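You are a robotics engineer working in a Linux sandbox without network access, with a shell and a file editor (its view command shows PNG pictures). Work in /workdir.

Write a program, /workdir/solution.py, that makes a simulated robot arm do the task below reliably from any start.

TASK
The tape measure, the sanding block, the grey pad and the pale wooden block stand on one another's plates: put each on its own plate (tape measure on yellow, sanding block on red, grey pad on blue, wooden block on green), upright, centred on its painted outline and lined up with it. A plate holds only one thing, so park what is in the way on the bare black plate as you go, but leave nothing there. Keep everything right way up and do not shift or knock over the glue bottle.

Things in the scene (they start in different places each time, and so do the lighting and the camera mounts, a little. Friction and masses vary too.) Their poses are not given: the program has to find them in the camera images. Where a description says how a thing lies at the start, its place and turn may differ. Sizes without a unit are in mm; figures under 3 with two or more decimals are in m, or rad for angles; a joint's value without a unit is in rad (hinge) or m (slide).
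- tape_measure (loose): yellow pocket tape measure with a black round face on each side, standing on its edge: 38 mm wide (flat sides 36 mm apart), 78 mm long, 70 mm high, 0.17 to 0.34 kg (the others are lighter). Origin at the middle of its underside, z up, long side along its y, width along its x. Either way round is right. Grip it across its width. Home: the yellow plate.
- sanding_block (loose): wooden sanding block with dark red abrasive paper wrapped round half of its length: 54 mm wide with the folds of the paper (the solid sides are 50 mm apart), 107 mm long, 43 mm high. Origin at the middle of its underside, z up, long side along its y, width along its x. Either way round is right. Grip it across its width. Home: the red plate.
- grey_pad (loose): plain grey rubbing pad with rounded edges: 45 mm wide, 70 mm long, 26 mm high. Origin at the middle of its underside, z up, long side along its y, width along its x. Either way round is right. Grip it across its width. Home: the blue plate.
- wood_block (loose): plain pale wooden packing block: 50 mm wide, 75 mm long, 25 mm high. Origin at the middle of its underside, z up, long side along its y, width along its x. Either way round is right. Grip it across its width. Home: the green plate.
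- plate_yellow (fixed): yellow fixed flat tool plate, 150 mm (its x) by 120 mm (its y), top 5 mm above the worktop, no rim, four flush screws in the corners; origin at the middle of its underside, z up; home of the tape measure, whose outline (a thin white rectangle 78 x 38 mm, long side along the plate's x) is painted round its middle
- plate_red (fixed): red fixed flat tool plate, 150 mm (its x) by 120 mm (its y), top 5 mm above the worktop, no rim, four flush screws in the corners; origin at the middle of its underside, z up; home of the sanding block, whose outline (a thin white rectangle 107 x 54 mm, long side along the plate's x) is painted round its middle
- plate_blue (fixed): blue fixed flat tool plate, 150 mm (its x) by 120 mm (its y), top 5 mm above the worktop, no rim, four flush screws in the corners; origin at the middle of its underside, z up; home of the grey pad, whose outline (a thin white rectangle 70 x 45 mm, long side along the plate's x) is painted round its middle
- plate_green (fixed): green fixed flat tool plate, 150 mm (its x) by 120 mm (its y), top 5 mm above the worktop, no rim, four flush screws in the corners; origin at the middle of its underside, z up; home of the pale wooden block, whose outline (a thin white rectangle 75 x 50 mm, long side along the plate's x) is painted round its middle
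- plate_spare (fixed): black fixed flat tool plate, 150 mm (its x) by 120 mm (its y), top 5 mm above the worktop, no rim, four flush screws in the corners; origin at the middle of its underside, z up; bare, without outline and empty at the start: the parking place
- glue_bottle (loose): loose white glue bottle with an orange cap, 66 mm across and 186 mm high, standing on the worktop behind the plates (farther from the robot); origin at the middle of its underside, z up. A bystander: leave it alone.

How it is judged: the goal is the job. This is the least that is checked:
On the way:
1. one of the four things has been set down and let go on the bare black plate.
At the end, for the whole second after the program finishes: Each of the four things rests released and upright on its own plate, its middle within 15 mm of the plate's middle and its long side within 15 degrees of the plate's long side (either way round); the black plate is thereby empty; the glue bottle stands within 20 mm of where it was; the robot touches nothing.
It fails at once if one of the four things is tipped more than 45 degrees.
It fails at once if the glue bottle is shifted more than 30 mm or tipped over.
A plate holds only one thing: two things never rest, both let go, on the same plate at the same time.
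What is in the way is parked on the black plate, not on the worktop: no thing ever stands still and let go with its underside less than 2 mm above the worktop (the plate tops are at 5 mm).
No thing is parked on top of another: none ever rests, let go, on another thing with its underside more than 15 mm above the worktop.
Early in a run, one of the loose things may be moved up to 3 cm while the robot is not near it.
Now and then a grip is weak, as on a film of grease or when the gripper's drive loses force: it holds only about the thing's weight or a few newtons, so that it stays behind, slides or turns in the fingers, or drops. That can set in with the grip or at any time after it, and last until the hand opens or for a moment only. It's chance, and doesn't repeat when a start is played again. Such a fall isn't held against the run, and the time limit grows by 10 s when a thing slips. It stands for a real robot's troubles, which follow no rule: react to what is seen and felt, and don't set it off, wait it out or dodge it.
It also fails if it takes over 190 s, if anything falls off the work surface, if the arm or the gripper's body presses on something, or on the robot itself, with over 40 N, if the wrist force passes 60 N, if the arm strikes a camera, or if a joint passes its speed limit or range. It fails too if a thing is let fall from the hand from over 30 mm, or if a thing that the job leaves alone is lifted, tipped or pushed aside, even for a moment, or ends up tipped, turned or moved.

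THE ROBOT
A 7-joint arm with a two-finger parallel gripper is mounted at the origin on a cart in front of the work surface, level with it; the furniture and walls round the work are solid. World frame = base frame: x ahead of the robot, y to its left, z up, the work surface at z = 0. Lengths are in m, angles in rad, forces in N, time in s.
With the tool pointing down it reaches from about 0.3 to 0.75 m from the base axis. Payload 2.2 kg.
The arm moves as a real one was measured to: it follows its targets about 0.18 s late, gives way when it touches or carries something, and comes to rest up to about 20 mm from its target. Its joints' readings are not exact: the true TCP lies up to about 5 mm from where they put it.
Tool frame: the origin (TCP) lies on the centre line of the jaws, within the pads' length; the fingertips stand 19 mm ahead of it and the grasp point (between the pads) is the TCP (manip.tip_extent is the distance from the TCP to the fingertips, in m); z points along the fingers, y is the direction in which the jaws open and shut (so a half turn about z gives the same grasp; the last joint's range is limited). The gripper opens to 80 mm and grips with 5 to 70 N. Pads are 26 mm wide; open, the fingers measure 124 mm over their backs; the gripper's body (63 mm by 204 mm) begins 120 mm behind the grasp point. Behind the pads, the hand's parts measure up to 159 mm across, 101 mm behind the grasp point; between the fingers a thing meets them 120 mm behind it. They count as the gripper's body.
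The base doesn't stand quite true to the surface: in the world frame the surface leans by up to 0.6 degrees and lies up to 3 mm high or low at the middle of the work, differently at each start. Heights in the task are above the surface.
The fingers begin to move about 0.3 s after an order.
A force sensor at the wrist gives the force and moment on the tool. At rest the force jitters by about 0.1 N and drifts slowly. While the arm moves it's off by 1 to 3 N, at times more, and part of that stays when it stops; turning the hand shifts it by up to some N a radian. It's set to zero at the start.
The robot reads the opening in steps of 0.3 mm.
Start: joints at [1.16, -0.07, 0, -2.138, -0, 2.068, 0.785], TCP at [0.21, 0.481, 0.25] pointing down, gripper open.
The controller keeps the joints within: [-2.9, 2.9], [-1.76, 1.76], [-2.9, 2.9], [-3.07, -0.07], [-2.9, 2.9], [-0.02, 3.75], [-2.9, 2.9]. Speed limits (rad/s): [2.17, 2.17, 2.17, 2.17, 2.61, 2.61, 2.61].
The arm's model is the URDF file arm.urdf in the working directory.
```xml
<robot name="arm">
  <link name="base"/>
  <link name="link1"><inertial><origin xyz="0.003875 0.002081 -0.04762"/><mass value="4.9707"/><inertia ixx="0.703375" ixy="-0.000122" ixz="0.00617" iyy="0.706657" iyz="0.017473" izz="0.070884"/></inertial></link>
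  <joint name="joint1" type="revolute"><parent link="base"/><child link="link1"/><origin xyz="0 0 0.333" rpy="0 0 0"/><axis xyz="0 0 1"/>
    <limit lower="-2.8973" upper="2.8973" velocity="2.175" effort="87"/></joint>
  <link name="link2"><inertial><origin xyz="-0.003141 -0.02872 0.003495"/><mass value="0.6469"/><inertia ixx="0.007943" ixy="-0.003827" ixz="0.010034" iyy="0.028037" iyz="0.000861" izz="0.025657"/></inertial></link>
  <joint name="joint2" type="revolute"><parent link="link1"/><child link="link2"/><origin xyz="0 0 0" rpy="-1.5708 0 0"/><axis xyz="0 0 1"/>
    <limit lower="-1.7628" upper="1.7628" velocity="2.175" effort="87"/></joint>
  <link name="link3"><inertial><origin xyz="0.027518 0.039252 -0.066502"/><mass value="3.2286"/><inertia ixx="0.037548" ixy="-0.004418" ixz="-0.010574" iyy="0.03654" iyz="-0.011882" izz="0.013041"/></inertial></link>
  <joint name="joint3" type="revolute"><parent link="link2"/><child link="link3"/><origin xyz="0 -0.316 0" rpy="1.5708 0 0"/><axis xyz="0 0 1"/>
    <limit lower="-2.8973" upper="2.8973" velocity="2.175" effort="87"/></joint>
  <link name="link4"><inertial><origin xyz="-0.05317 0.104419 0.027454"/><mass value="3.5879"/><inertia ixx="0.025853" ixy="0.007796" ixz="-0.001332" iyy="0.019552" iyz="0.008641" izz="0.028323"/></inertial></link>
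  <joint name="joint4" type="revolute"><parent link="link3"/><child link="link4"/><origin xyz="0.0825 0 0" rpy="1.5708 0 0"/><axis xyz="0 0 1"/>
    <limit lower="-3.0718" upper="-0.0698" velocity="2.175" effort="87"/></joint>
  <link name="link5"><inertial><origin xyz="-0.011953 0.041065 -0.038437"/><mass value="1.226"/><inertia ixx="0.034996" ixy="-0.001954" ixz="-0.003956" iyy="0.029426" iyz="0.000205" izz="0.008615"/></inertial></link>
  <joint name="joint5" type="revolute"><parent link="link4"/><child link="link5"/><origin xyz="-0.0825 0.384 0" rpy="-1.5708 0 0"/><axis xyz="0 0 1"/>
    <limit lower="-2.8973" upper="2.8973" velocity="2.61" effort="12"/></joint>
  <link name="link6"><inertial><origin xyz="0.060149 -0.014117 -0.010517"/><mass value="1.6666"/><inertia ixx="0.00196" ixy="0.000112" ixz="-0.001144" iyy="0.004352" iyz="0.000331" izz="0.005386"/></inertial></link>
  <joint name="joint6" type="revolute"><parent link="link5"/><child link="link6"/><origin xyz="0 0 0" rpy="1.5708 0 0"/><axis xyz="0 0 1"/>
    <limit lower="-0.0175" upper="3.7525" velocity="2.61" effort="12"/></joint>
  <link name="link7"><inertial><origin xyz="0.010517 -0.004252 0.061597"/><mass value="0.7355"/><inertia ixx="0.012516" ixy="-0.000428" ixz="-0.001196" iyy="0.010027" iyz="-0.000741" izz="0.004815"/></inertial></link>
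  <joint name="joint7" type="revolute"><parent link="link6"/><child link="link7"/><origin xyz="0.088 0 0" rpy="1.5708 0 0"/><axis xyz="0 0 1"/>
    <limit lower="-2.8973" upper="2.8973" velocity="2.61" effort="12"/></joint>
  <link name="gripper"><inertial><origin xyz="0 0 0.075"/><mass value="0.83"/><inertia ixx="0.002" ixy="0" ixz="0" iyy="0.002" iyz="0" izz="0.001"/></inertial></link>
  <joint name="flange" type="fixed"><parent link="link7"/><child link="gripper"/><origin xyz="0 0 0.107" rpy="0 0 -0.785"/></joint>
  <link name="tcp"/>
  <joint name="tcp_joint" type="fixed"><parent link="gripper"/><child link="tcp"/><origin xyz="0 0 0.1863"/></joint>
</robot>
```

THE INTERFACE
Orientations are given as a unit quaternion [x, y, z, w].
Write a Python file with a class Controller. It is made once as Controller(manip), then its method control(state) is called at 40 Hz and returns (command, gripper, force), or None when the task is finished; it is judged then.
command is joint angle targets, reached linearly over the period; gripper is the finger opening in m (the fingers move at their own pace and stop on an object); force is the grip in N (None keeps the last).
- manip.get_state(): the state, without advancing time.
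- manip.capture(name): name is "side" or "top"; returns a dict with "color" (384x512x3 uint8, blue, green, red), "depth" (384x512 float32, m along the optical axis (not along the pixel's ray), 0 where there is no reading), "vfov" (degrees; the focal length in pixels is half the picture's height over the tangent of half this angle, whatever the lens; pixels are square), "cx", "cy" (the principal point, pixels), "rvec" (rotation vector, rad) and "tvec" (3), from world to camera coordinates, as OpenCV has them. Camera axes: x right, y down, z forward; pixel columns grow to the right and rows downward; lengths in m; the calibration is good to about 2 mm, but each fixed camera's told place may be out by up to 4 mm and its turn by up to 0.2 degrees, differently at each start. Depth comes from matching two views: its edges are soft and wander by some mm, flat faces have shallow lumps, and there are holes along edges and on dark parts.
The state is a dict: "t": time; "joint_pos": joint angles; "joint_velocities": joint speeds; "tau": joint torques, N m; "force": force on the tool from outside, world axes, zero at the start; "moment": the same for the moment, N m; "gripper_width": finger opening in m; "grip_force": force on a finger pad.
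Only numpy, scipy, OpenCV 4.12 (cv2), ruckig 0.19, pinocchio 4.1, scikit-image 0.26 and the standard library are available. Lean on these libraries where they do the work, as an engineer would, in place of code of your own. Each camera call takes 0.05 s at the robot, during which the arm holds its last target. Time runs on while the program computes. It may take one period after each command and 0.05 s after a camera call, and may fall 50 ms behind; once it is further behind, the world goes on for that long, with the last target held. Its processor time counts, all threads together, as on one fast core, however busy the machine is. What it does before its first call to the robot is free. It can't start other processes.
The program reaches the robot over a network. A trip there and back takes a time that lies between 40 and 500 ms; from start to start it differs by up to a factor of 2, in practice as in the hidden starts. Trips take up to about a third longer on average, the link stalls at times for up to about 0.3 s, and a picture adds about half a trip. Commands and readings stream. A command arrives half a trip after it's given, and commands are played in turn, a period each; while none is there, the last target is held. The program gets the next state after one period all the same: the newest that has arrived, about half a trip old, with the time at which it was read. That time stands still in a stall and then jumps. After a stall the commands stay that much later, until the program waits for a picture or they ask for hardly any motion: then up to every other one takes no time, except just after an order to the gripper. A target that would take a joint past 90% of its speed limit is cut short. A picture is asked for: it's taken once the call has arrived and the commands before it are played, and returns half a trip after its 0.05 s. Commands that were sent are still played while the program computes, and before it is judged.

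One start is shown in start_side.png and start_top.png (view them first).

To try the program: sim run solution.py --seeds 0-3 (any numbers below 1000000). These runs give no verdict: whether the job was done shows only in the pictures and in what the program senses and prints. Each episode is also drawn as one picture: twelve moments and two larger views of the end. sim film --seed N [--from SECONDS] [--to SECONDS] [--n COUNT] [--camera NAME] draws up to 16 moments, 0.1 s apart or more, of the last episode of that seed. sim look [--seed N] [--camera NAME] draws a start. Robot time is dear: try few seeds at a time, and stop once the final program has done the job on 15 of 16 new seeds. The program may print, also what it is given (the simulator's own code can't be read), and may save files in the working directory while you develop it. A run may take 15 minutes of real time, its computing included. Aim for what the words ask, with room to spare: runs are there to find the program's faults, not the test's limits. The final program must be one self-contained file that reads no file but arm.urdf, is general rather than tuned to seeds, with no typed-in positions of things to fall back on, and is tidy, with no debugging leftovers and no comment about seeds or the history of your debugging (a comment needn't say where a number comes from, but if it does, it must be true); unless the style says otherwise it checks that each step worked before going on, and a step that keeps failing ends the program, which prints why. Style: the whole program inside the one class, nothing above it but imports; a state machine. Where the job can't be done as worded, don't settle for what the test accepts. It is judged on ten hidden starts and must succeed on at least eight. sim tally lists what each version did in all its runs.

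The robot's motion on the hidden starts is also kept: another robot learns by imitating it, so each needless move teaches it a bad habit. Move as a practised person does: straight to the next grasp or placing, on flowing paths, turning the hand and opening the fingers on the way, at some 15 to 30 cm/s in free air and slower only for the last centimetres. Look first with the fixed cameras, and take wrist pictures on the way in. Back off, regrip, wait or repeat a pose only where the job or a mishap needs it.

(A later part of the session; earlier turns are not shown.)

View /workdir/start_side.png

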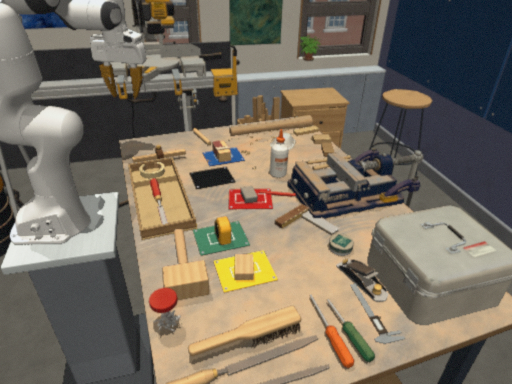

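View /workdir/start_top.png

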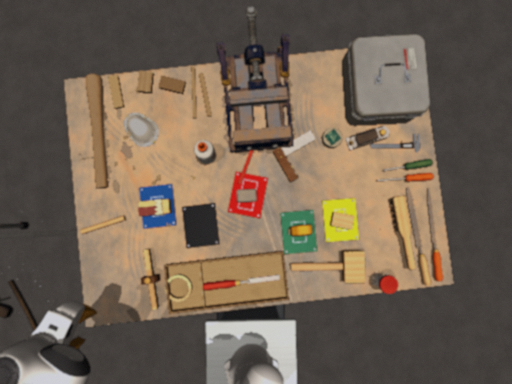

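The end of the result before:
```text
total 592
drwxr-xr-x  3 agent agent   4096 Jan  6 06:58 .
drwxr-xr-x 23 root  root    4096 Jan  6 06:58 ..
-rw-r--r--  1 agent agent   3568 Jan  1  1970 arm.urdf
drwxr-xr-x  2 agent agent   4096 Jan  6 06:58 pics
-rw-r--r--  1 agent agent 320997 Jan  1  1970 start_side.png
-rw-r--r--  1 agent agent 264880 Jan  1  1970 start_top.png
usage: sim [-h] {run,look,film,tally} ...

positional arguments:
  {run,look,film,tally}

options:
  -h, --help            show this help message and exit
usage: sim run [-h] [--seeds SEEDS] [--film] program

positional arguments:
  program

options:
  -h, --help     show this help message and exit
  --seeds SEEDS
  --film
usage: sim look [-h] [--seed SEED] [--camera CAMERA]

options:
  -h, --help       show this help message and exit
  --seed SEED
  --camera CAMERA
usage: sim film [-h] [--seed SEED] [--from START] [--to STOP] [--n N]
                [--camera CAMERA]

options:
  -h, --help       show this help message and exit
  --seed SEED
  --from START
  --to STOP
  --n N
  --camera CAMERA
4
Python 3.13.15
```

```bash
cd /workdir; mkdir -p data; cat > grab.py <<'E'
import numpy as np, pickle, time, os
class Controller:
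    def __init__(s, manip):
        s.m=manip
        print([a for a in dir(manip) if not a.startswith('_')], manip.tip_extent)
    def control(s, st):
        d={'st':st}
        for k in range(3):
          for n in ('top','side'):
            d[n+str(k)]=s.m.capture(n)
            print(n, s.m.get_state()['t'])
        i=len(os.listdir('data'))
        pickle.dump(d,open('data/g%02d_%d.pkl'%(i,os.getpid()),'wb'))
        print(st)
        return None
E
time sim run grab.py --seeds 0-5; ls data pics; sim tally
```

```text
seed 0: ran (2.02 s)
  peaks (forces smoothed over 0.04 s; joint_speed as a share of its limit): {'wrist_N': 0.05, 'joint_speed': 0.0}
  printed:
    ['PlanningError', 'capture', 'get_state', 'tip_extent'] 0.019
    top 0.0917
    side 0.225
    top 0.3583
    side 0.4583
    top 0.5917
    side 0.6917
    {'t': 0.0, 'joint_pos': array([ 1.15999898e+00, -6.30636086e-02,  2.08266300e-06, -2.13757043e+00,
           -4.87932806e-07,  2.06803223e+00,  7.85002302e-01]), 'joint_velocities': array([-0.00195142, -0.00010596, -0.00128328,  0.00035855,  0.00112022,
            0.00325114,  0.000253  ]), 'tau': array([ -0.09434566, -29.12989266,  -0.11996081,  23.23462912,
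             0.55744036,   2.56563796,  -0.04843465]), 'force': array([0., 0., 0.]), 'moment': array([-0.00200417, -0.00129637, -0.00301459]), 'grip_force': 0.0, 'gripper_width': 0.080352}
seed 1: ran (2.13 s)
  peaks (forces smoothed over 0.04 s; joint_speed as a share of its limit): {'wrist_N': 0.04, 'joint_speed': 0.0}
  printed:
    ['PlanningError', 'capture', 'get_state', 'tip_extent'] 0.019
    top 0.1083
    side 0.25
    top 0.3917
    side 0.5083
    top 0.675
    side 0.8083
    {'t': 0.0, 'joint_pos': array([ 1.16000043e+00, -6.30367927e-02,  2.01619573e-07, -2.13756864e+00,
           -6.65000375e-07,  2.06803991e+00,  7.84999613e-01]), 'joint_velocities': array([-1.66559367e-03, -8.48453613e-05,  2.14397889e-03,  1.83425759e-03,
            1.16917971e-03,  1.69148774e-03,  9.24898007e-04]), 'tau': array([ -0.24009534, -28.87099029,  -0.26149379,  23.33345365,
             0.5831267 ,   2.59720343,  -0.04878588]), 'force': array([0., 0., 0.]), 'moment': array([ 0.00297482, -0.00680626,  0.0020137 ]), 'grip_force': 0.0, 'gripper_width': 0.080352}
seed 2: ran (2.34 s)
  peaks (forces smoothed over 0.04 s; joint_speed as a share of its limit): {'wrist_N': 0.07, 'joint_speed': 0.0}
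  printed:
    ['PlanningError', 'capture', 'get_state', 'tip_extent'] 0.019
    top 0.225
    side 0.3833
    top 0.5333
    side 0.6917
    top 0.8417
    side 1.0083
    {'t': 0.0, 'joint_pos': array([ 1.16000223e+00, -6.30680756e-02,  1.25862169e-06, -2.13757133e+00,
           -1.68423215e-06,  2.06803593e+00,  7.85000619e-01]), 'joint_velocities': array([ 0.00134543,  0.00084872,  0.00141328, -0.0014137 ,  0.00104674,
            0.00057135,  0.00028367]), 'tau': array([ -0.05823273, -29.17986112,  -0.11149807,  23.21924156,
             0.56558687,   2.56290537,  -0.08008867]), 'force': array([0., 0., 0.]), 'moment': array([ 0.0007492 ,  0.00390862, -0.00212878]), 'grip_force': 0.0, 'gripper_width': 0.080352}
seed 3: ran (2.1 s, 0.11 s of it while the program computed)
  peaks (forces smoothed over 0.04 s; joint_speed as a share of its limit): {'wrist_N': 0.04, 'joint_speed': 0.0}
  printed:
    ['PlanningError', 'capture', 'get_state', 'tip_extent'] 0.019
    top 0.2083
    side 0.3167
    top 0.425
    side 0.55
    top 0.6583
    side 0.775
    {'t': 0.0, 'joint_pos': array([ 1.16000089e+00, -6.30669314e-02, -3.45255705e-05, -2.13757200e+00,
            2.05415157e-06,  2.06803439e+00,  7.85000819e-01]), 'joint_velocities': array([ 0.00031246,  0.00099689, -0.00033744, -0.00084034,  0.00019309,
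           -0.00087976, -0.00034687]), 'tau': array([  0.23154862, -29.15492675,   0.17860243,  23.19534965,
             0.57080377,   2.580411  ,  -0.04402931]), 'force': array([0., 0., 0.]), 'moment': array([-0.00197987, -0.00275238, -0.00420887]), 'grip_force': 0.0, 'gripper_width': 0.080352}
seed 4: ran (2.13 s)
  peaks (forces smoothed over 0.04 s; joint_speed as a share of its limit): {'wrist_N': 0.07, 'joint_speed': 0.0}
  printed:
    ['PlanningError', 'capture', 'get_state', 'tip_extent'] 0.019
    top 0.1083
    side 0.2417
    top 0.375
    side 0.5167
    top 0.6583
    side 0.8
    {'t': 0.0, 'joint_pos': array([ 1.16000091e+00, -6.30360947e-02,  7.85847229e-07, -2.13756614e+00,
           -4.77990079e-07,  2.06803922e+00,  7.84997872e-01]), 'joint_velocities': array([-5.23265515e-04, -1.36150903e-03, -7.10411296e-04,  4.57239727e-04,
            1.03227929e-03, -3.61596016e-05,  1.75228532e-04]), 'tau': array([ -0.15836253, -28.91805732,  -0.22108795,  23.30511074,
             0.55278663,   2.62668806,  -0.08724329]), 'force': array([0., 0., 0.]), 'moment': array([ 0.00781763, -0.00561495,  0.00839524]), 'grip_force': 0.0, 'gripper_width': 0.080352}
seed 5: ran (2.38 s)
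  peaks (forces smoothed over 0.04 s; joint_speed as a share of its limit): {'wrist_N': 0.03, 'joint_speed': 0.0}
  printed:
    ['PlanningError', 'capture', 'get_state', 'tip_extent'] 0.019
    top 0.1083
    side 0.4667
    top 0.6083
    side 0.7583
    top 0.8917
    side 1.05
    {'t': 0.0, 'joint_pos': array([ 1.16000105e+00, -6.30719262e-02,  6.93601012e-07, -2.13757407e+00,
            3.41393922e-07,  2.06803143e+00,  7.84997325e-01]), 'joint_velocities': array([-0.00093042, -0.00169095,  0.00104173,  0.00054676,  0.00130086,
           -0.00294092, -0.00107652]), 'tau': array([ -0.10356129, -29.22947306,  -0.15167174,  23.17344113,
             0.54446442,   2.55406763,  -0.03632398]), 'force': array([0., 0., 0.]), 'moment': array([-0.00066068,  0.00176843,  0.00283481]), 'grip_force': 0.0, 'gripper_width': 0.080352}
6 run
data:
g00_961.pkl
g01_955.pkl
g02_959.pkl
g03_956.pkl
g04_994.pkl
g05_997.pkl

pics:
version 1, grab.py: 6 runs, on seeds 0-5; peak wrist force 0 N, highest fall 0 mm, largest shift of a thing to be left alone 0 mm
The program as it stands hasn't run.

real	0m59.340s
user	0m0.038s
sys	0m0.004s
```

```bash
cd /workdir; cat > v.py <<'E'
import numpy as np, pickle, glob, cv2
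np.set_printoptions(precision=3,suppress=True)
T=[];S=[]
for f in sorted(glob.glob('data/g*')):
    d=pickle.load(open(f,'rb'))
    for n in ('top0','side0'):
        c=d[n];R=cv2.Rodrigues(np.array(c['rvec']))[0]
        print(f,n,c['vfov'],c['cx'],c['cy'],-R.T@c['tvec'],R[2],list(c))
    T.append(d['top0']['color']);S.append(d['side0']['color'])
cv2.imwrite('a.png',np.vstack([np.hstack(T[:3]),np.hstack(T[3:])]))
cv2.imwrite('b.png',np.vstack([np.hstack(S[:3]),np.hstack(S[3:])]))
E
python3 v.py
```

View /workdir/a.png

View /workdir/b.png

```text
data/g00_961.pkl top0 53.25709220164324 251.15483948865858 198.16590644582433 [ 0.497 -0.02   1.366] [ 0.065  0.006 -0.998] ['color', 'depth', 'vfov', 'cx', 'cy', 'rvec', 'tvec']
data/g00_961.pkl side0 52.842070304392855 254.7613753365216 191.88161847509804 [ 0.314 -1.08   0.783] [ 0.212  0.798 -0.565] ['color', 'depth', 'vfov', 'cx', 'cy', 'rvec', 'tvec']
data/g01_955.pkl top0 53.25709220164324 251.15483948865858 198.16590644582433 [ 0.522 -0.008  1.347] [ 0.039 -0.008 -0.999] ['color', 'depth', 'vfov', 'cx', 'cy', 'rvec', 'tvec']
data/g01_955.pkl side0 52.842070304392855 254.7613753365216 191.88161847509804 [ 0.346 -1.068  0.803] [ 0.183  0.785 -0.591] ['color', 'depth', 'vfov', 'cx', 'cy', 'rvec', 'tvec']
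data/g02_959.pkl top0 53.25709220164324 251.15483948865858 198.16590644582433 [ 0.493 -0.025  1.373] [ 0.07   0.009 -0.998] ['color', 'depth', 'vfov', 'cx', 'cy', 'rvec', 'tvec']
data/g02_959.pkl side0 52.842070304392855 254.7613753365216 191.88161847509804 [ 0.343 -1.08   0.787] [ 0.196  0.811 -0.552] ['color', 'depth', 'vfov', 'cx', 'cy', 'rvec', 'tvec']
data/g03_956.pkl top0 53.25709220164324 251.15483948865858 198.16590644582433 [ 0.509 -0.005  1.352] [ 0.072  0.004 -0.997] ['color', 'depth', 'vfov', 'cx', 'cy', 'rvec', 'tvec']
data/g03_956.pkl side0 52.842070304392855 254.7613753365216 191.88161847509804 [ 0.322 -1.078  0.774] [ 0.202  0.804 -0.559] ['color', 'depth', 'vfov', 'cx', 'cy', 'rvec', 'tvec']
data/g04_994.pkl top0 53.25709220164324 251.15483948865858 198.16590644582433 [ 0.521 -0.008  1.348] [ 0.068 -0.011 -0.998] ['color', 'depth', 'vfov', 'cx', 'cy', 'rvec', 'tvec']
data/g04_994.pkl side0 52.842070304392855 254.7613753365216 191.88161847509804 [ 0.333 -1.065  0.807] [ 0.205  0.791 -0.576] ['color', 'depth', 'vfov', 'cx', 'cy', 'rvec', 'tvec']
data/g05_997.pkl top0 53.25709220164324 251.15483948865858 198.16590644582433 [ 0.487 -0.021  1.373] [ 0.079  0.005 -0.997] ['color', 'depth', 'vfov', 'cx', 'cy', 'rvec', 'tvec']
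data/g05_997.pkl side0 52.842070304392855 254.7613753365216 191.88161847509804 [ 0.352 -1.085  0.775] [ 0.175  0.814 -0.554] ['color', 'depth', 'vfov', 'cx', 'cy', 'rvec', 'tvec']
```

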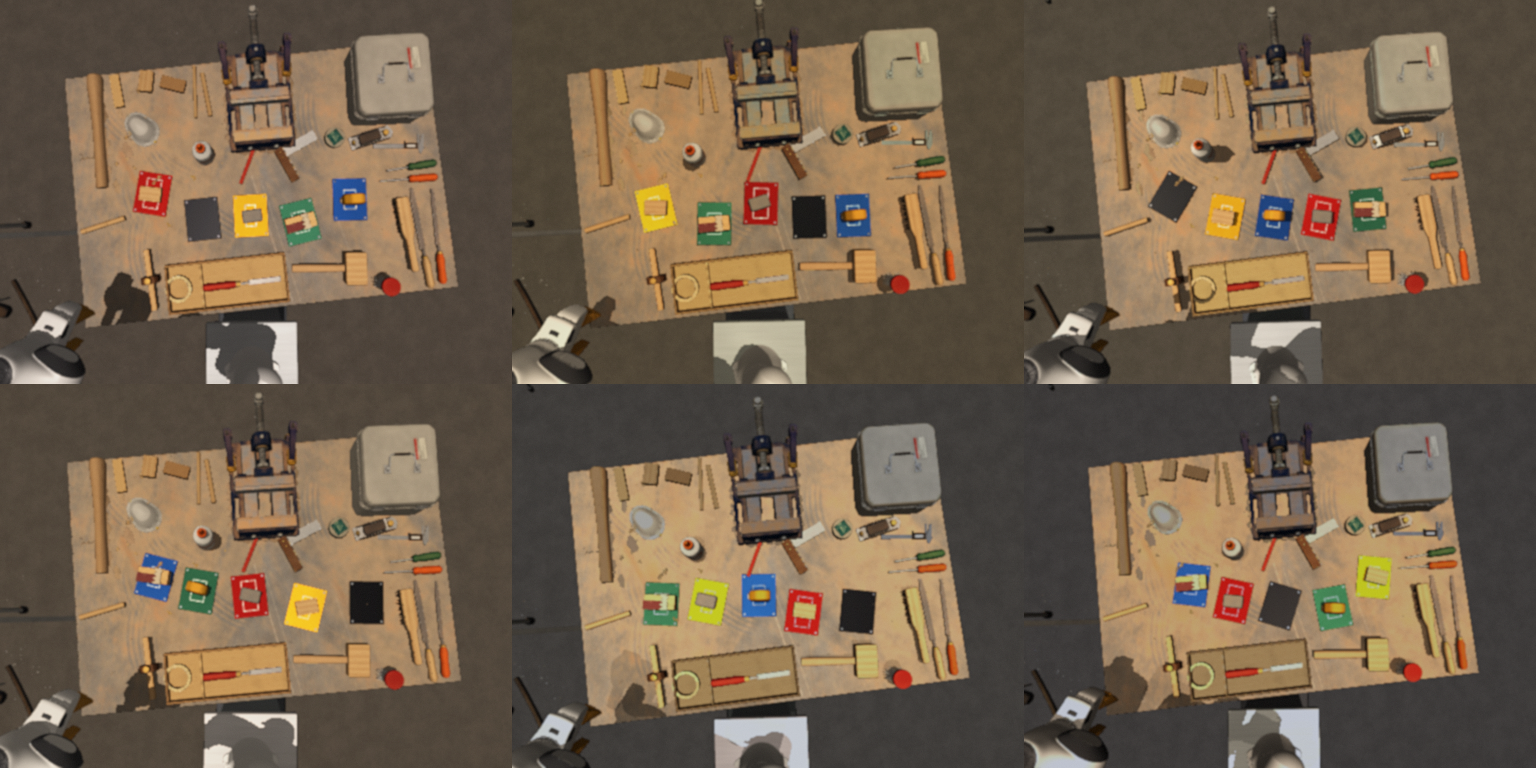

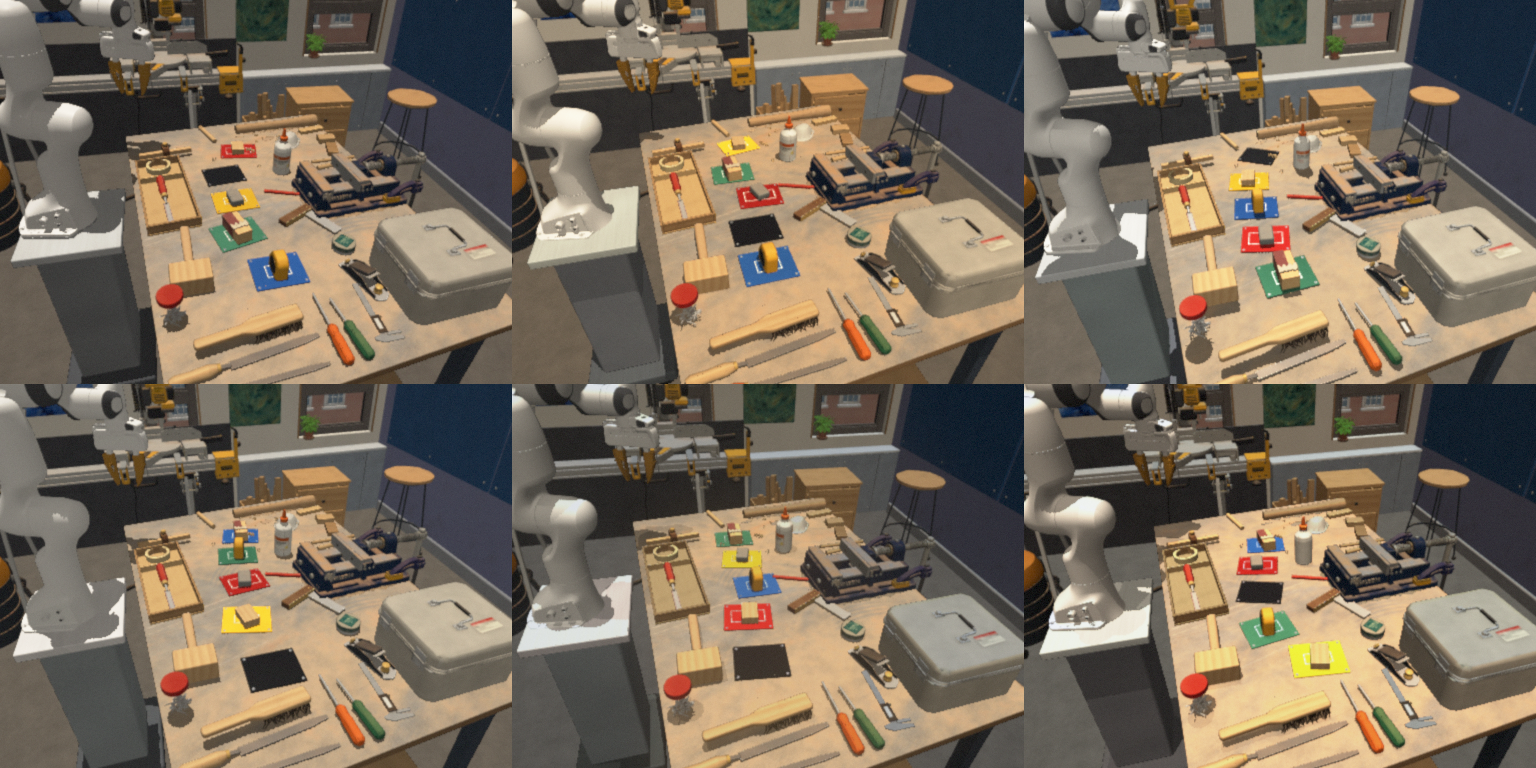

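```bash
cd /workdir; cat > v.py <<'E'
import numpy as np, pickle, glob, cv2,sys
np.set_printoptions(precision=4,suppress=True)
def cloud(c):
    R=cv2.Rodrigues(np.array(c['rvec']))[0];f=192/np.tan(np.radians(c['vfov'])/2)
    v,u=np.mgrid[:384,:512];z=c['depth']
    P=np.dstack([(u-c['cx'])/f*z,(v-c['cy'])/f*z,z])
    return (P-c['tvec'])@R
def ortho(c,img,z,interp=cv2.INTER_CUBIC):
    R=cv2.Rodrigues(np.array(c['rvec']))[0];f=192/np.tan(np.radians(c['vfov'])/2)
    X,Y=np.meshgrid(np.arange(.68,.33,-.00075),np.arange(.5,-.5,-.00075),indexing='ij')
    P=np.dstack([X,Y,X*0+z])@R.T+c['tvec']
    return cv2.remap(img,(P[...,0]/P[...,2]*f+c['cx']).astype('f'),(P[...,1]/P[...,2]*f+c['cy']).astype('f'),interp)
if __name__=='__main__':
  for i in (0,4):
    d=pickle.load(open(sorted(glob.glob('data/g*'))[i],'rb'))
    c=d['top0'];o=[ortho(c,c['color'],.005)]
    for k in ('top0','top1'):
        c=d[k];P=cloud(c);h=cv2.applyColorMap(np.clip((P[...,2]+.01)/.09*255,0,255).astype('u1'),cv2.COLORMAP_TURBO);h[c['depth']==0]=0
        o.append(ortho(c,h,.005,cv2.INTER_NEAREST))
    cv2.imwrite('o%d.png'%i,np.vstack(o))
    c=d['side0'];P=cloud(c);h=cv2.applyColorMap(np.clip((P[...,2]+.01)/.09*255,0,255).astype('u1'),cv2.COLORMAP_TURBO);h[c['depth']==0]=0
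    cv2.imwrite('s%d.png'%i,cv2.resize(np.hstack([c['color'][120:320,180:340],h[120:320,180:340]]),None,fx=4,fy=4,interpolation=cv2.INTER_NEAREST))
E
python3 v.py
```

View /workdir/o0.png

View /workdir/o4.png

View /workdir/s0.png

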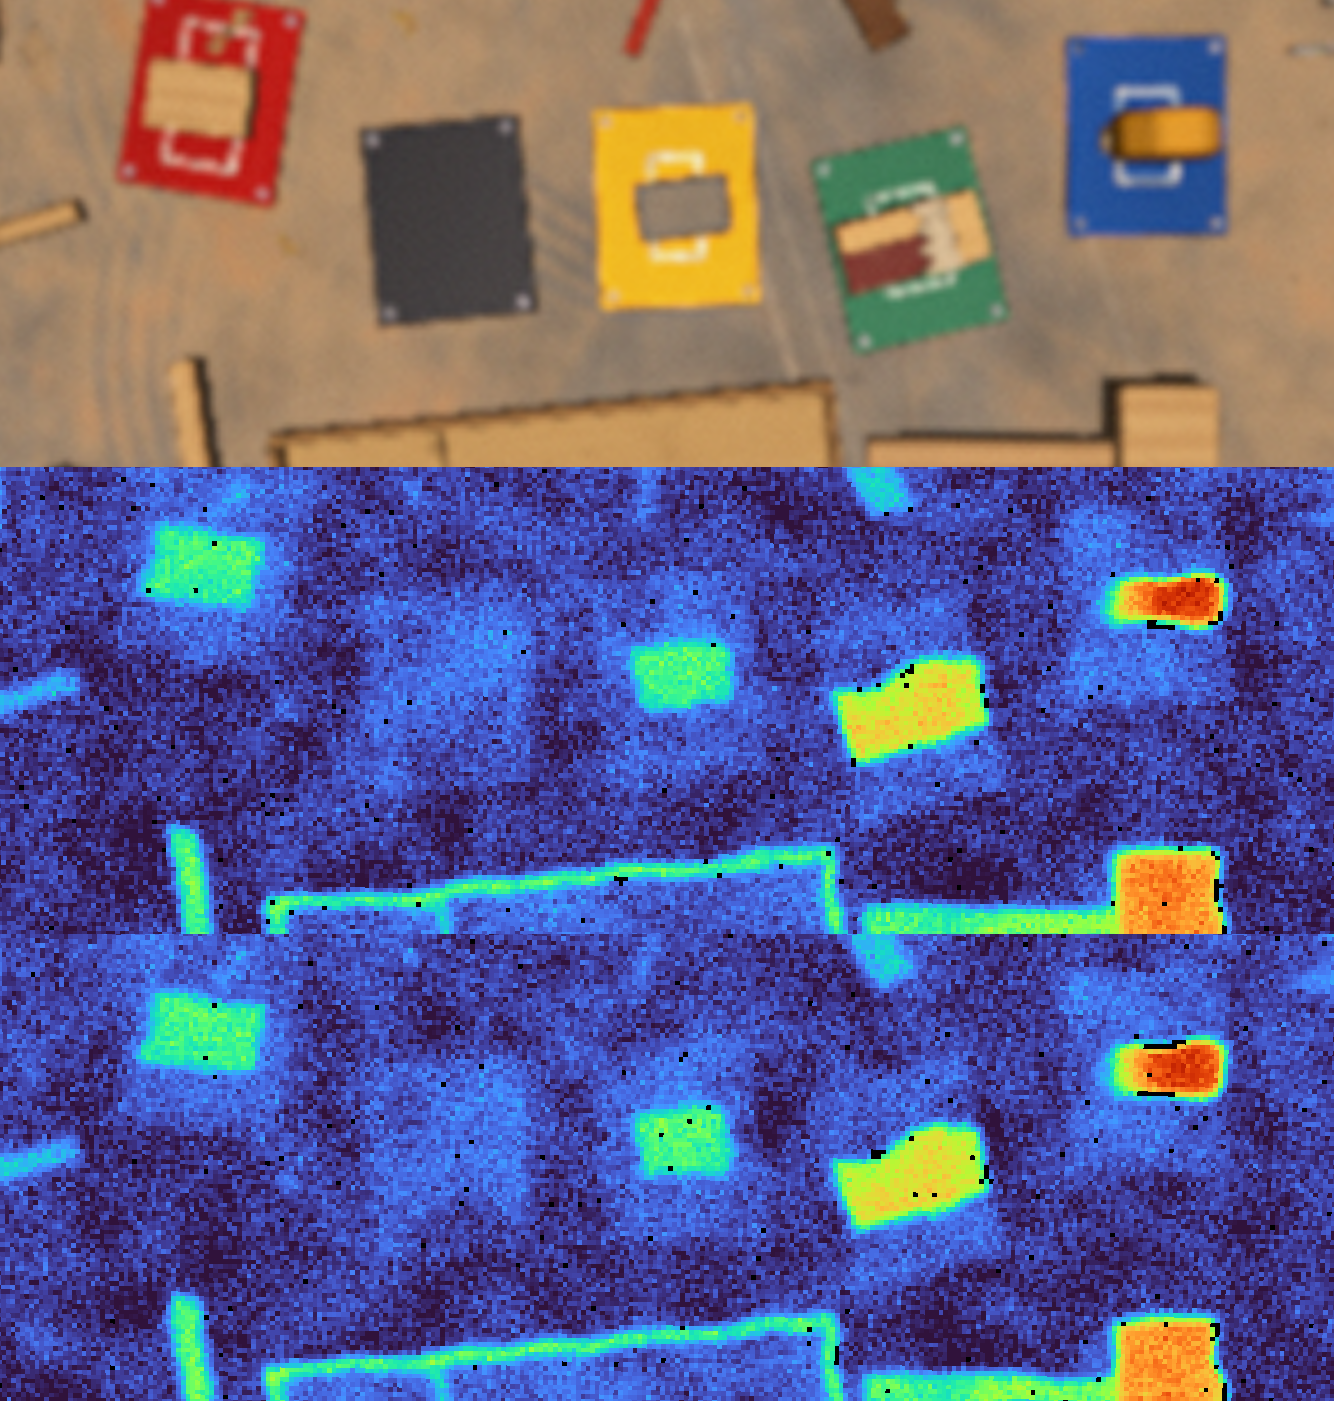

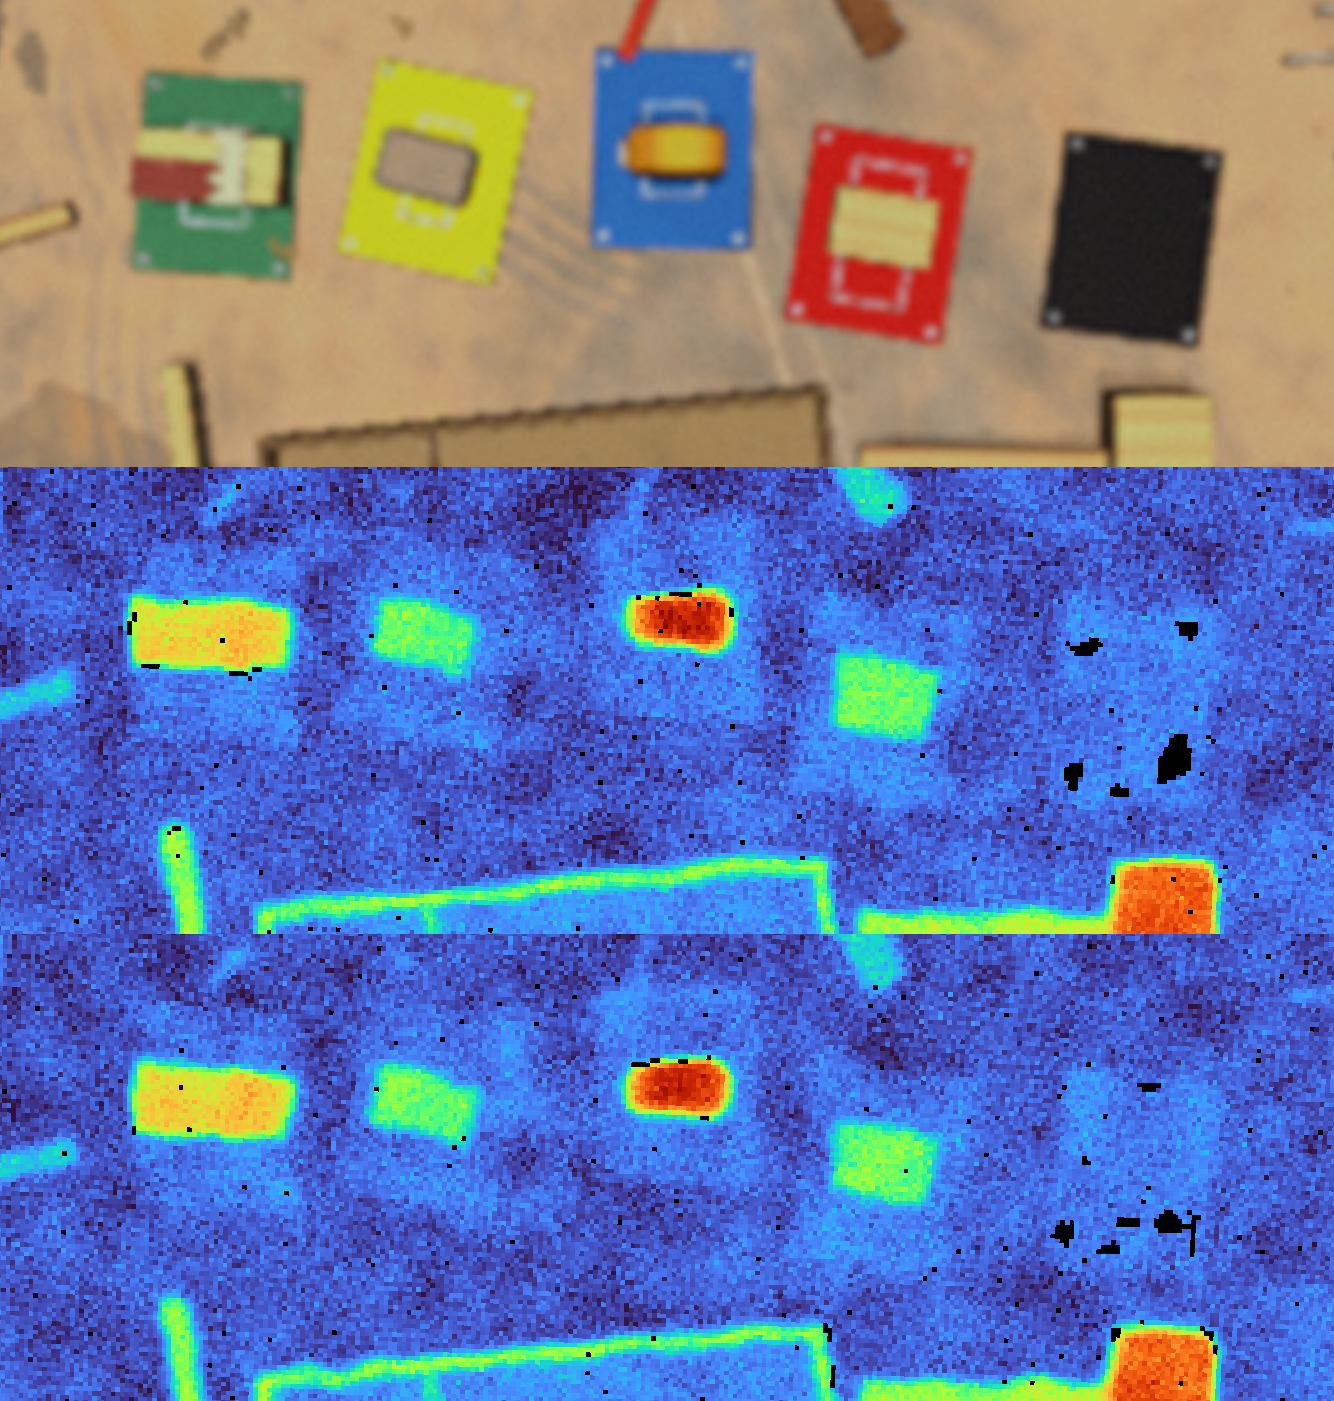

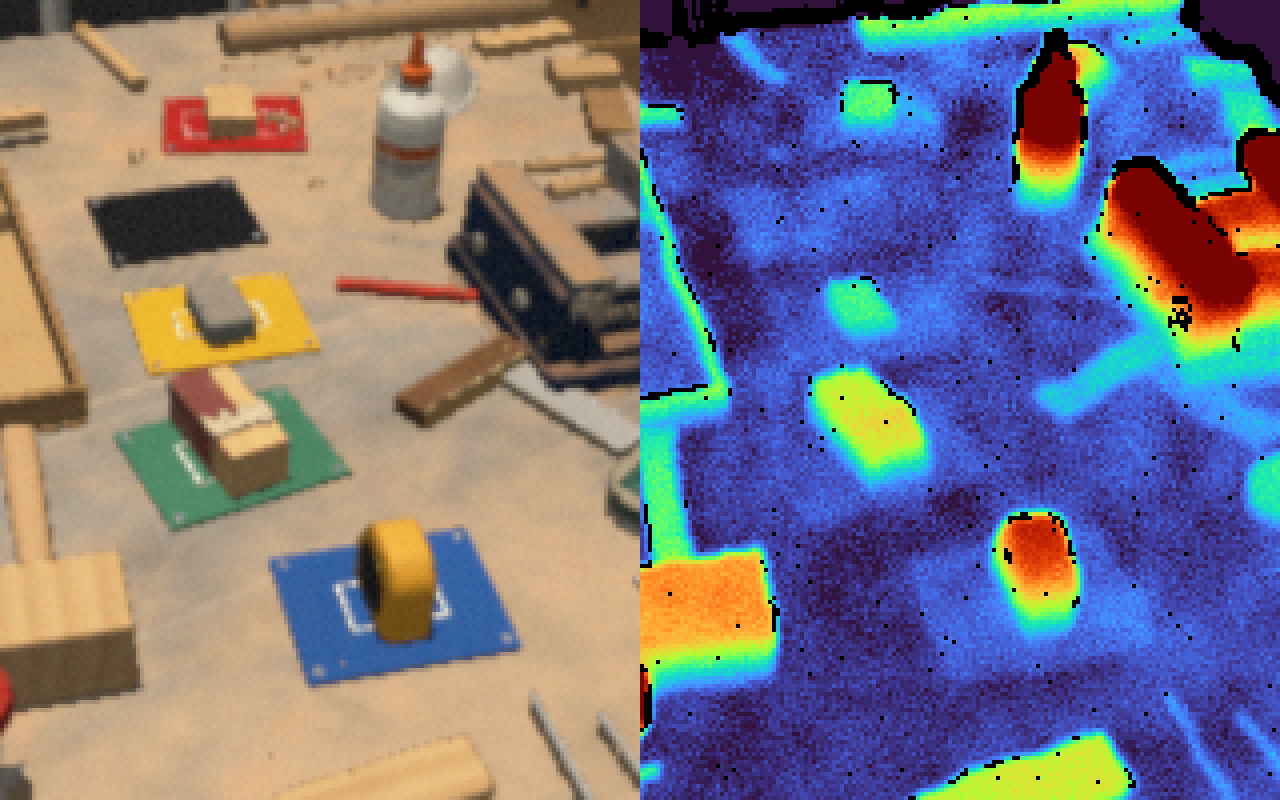

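```bash
cd /workdir; cat > grab.py <<'E'
import numpy as np, pickle, time, os
class Controller:
    def __init__(s, manip): s.m=manip
    def control(s, st):
        d={n+'0':s.m.capture(n) for n in ('top','side')}
        pickle.dump(d,open('data/h%d.pkl'%time.time_ns(),'wb'))
E
cat > mv.py <<'E'
import numpy as np, pickle, time, os, pinocchio as pin
class Controller:
    def __init__(s, manip):
        s.m=manip; s.M=pin.buildModelFromUrdf('arm.urdf'); s.D=s.M.createData(); s.f=s.M.getFrameId('tcp')
        q=np.array([1.16, -0.07, 0, -2.138, -0, 2.068, 0.785])
        W=[(0.21,.481,.25,1.16),(.5,.3,.16,1.57),(.5,.3,.115,1.57),(.5,.3,.16,1.57),(.48,-.3,.16,0),(.48,-.3,.115,0),(.55,0,.16,1.57),(.55,0,.115,1.57),(.555,0,.115,1.57),(.555,0.005,.115,1.57),(.45,0.15,.12,0)]
        s.Q=[];s.G=[];s.P=[];s.cap=[]
        for k,(a,b) in enumerate(zip(W,W[1:])):
            a=np.array(a);b=np.array(b);T=max(.6,np.linalg.norm((b-a)[:3])/.22,abs(b[3]-a[3])/1.1)
            for t in np.arange(0,T+.9,.025):
                u=min(t/T,1);p=a+(b-a)*(10*u**3-15*u**4+6*u**5)
                R=pin.rpy.rpyToMatrix(np.pi,0,p[3])
                for _ in range(3):
                    J=pin.computeFrameJacobian(s.M,s.D,q,s.f,pin.LOCAL_WORLD_ALIGNED);pin.framesForwardKinematics(s.M,s.D,q);o=s.D.oMf[s.f]
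                    e=np.r_[p[:3]-o.translation,pin.log3(R@o.rotation.T)]
                    J[:,2]=0;q=q+np.linalg.pinv(J)@e
                s.Q.append(q);s.P.append(p);s.G.append(0.0 if k==3 else .05 if k==5 else .08)
            if k in(1,4,6,9): s.cap.append(len(s.Q))
        s.i=0;s.L=[];s.C=[]
    def control(s, st):
        if s.i in s.cap: s.C.append((s.i,s.m.capture('top'),s.m.capture('side')))
        if s.i>=len(s.Q):
            pickle.dump((s.L,s.Q,s.P,s.G,s.C),open('data/m%d.pkl'%time.time_ns(),'wb'));return None
        s.L.append(st);s.i+=1
        return s.Q[s.i-1],s.G[s.i-1],30
E
sim run grab.py --seeds 6-25 | grep -c ran; sim run mv.py --seeds 0-1; python3 -c "import matplotlib"; ls pics
```

```text
20
seed 0: ran (22.16 s)
  peaks (forces smoothed over 0.04 s; joint_speed as a share of its limit): {'wrist_N': 1.57, 'joint_speed': 0.89}
seed 1: ran (22.33 s)
  peaks (forces smoothed over 0.04 s; joint_speed as a share of its limit): {'wrist_N': 1.62, 'joint_speed': 0.89}
seed 0 drawn, picture: /workdir/pics/film_28_0.png
seed 1 drawn, picture: /workdir/pics/film_28_1.png
2 run
film_28_0.png
film_28_1.png
Traceback (most recent call last):
  File "<string>", line 1, in <module>
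    import matplotlib
ModuleNotFoundError: No module named 'matplotlib'
```

View /workdir/pics/film_28_0.png

```bash
cd /workdir; cat > pl.py <<'E'
import numpy as np, cv2
def plot(t,panels,fn,W=1500,H=170):
    out=[]
    col=[(0,0,255),(0,150,0),(255,0,0),(0,160,200),(200,0,200),(200,150,0),(0,0,0)]
    for name,Y in panels:
        Y=np.array(Y,float).reshape(len(t),-1);im=np.full((H,W,3),255,'u1');lo,hi=np.nanmin(Y),np.nanmax(Y)+1e-9
        x=(np.array(t)-t[0])/(t[-1]-t[0])*(W-1)
        for s in range(int(t[0])+1,int(t[-1])+1):
            u=int((s-t[0])/(t[-1]-t[0])*(W-1));cv2.line(im,(u,0),(u,H),(225,)*3);cv2.putText(im,str(s),(u,H-3),0,.3,(0,0,0))
        z=int(H-5-(0-lo)/(hi-lo)*(H-10));cv2.line(im,(0,z),(W,z),(180,)*3)
        for k in range(Y.shape[1]): cv2.polylines(im,[np.c_[x,H-5-(Y[:,k]-lo)/(hi-lo)*(H-10)].astype('i')],False,col[k%7],1,cv2.LINE_AA)
        cv2.putText(im,'%s [%.4g, %.4g]'%(name,lo,hi),(5,14),0,.5,(0,0,0));im[-1]=0;out.append(im)
    cv2.imwrite(fn,np.vstack(out))
E
cat > an.py <<'E'
import numpy as np,pickle,glob,pinocchio as pin
from pl import plot
M=pin.buildModelFromUrdf('arm.urdf');D=M.createData();f=M.getFrameId('tcp')
def fk(q): pin.framesForwardKinematics(M,D,np.array(q));return D.oMf[f].translation.copy()
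for n,fn in enumerate(sorted(glob.glob('data/m*'))):
    L,Q,P,G,C=pickle.load(open(fn,'rb'));Q=np.array(Q)
    q=np.array([s['joint_pos'] for s in L]);t=np.arange(len(L))*.025
    X=np.array([fk(a) for a in q]);P=np.array(P)[:,:3]
    k=9;sh=lambda A:np.r_[[A[0]]*k,A[:-k]]
    plot(t,[('pos',np.c_[X,P]),('err mm',(X-sh(P))*1e3),('qerr',q-sh(Q)),('qd',[s['joint_velocities'] for s in L]),('F',[s['force'] for s in L]),('w',np.c_[[s['gripper_width'] for s in L],G]),('dt',[s['t'] for s in L]-t)],'p%d.png'%n)
E
python3 an.py
```

View /workdir/p0.png

View /workdir/p1.png

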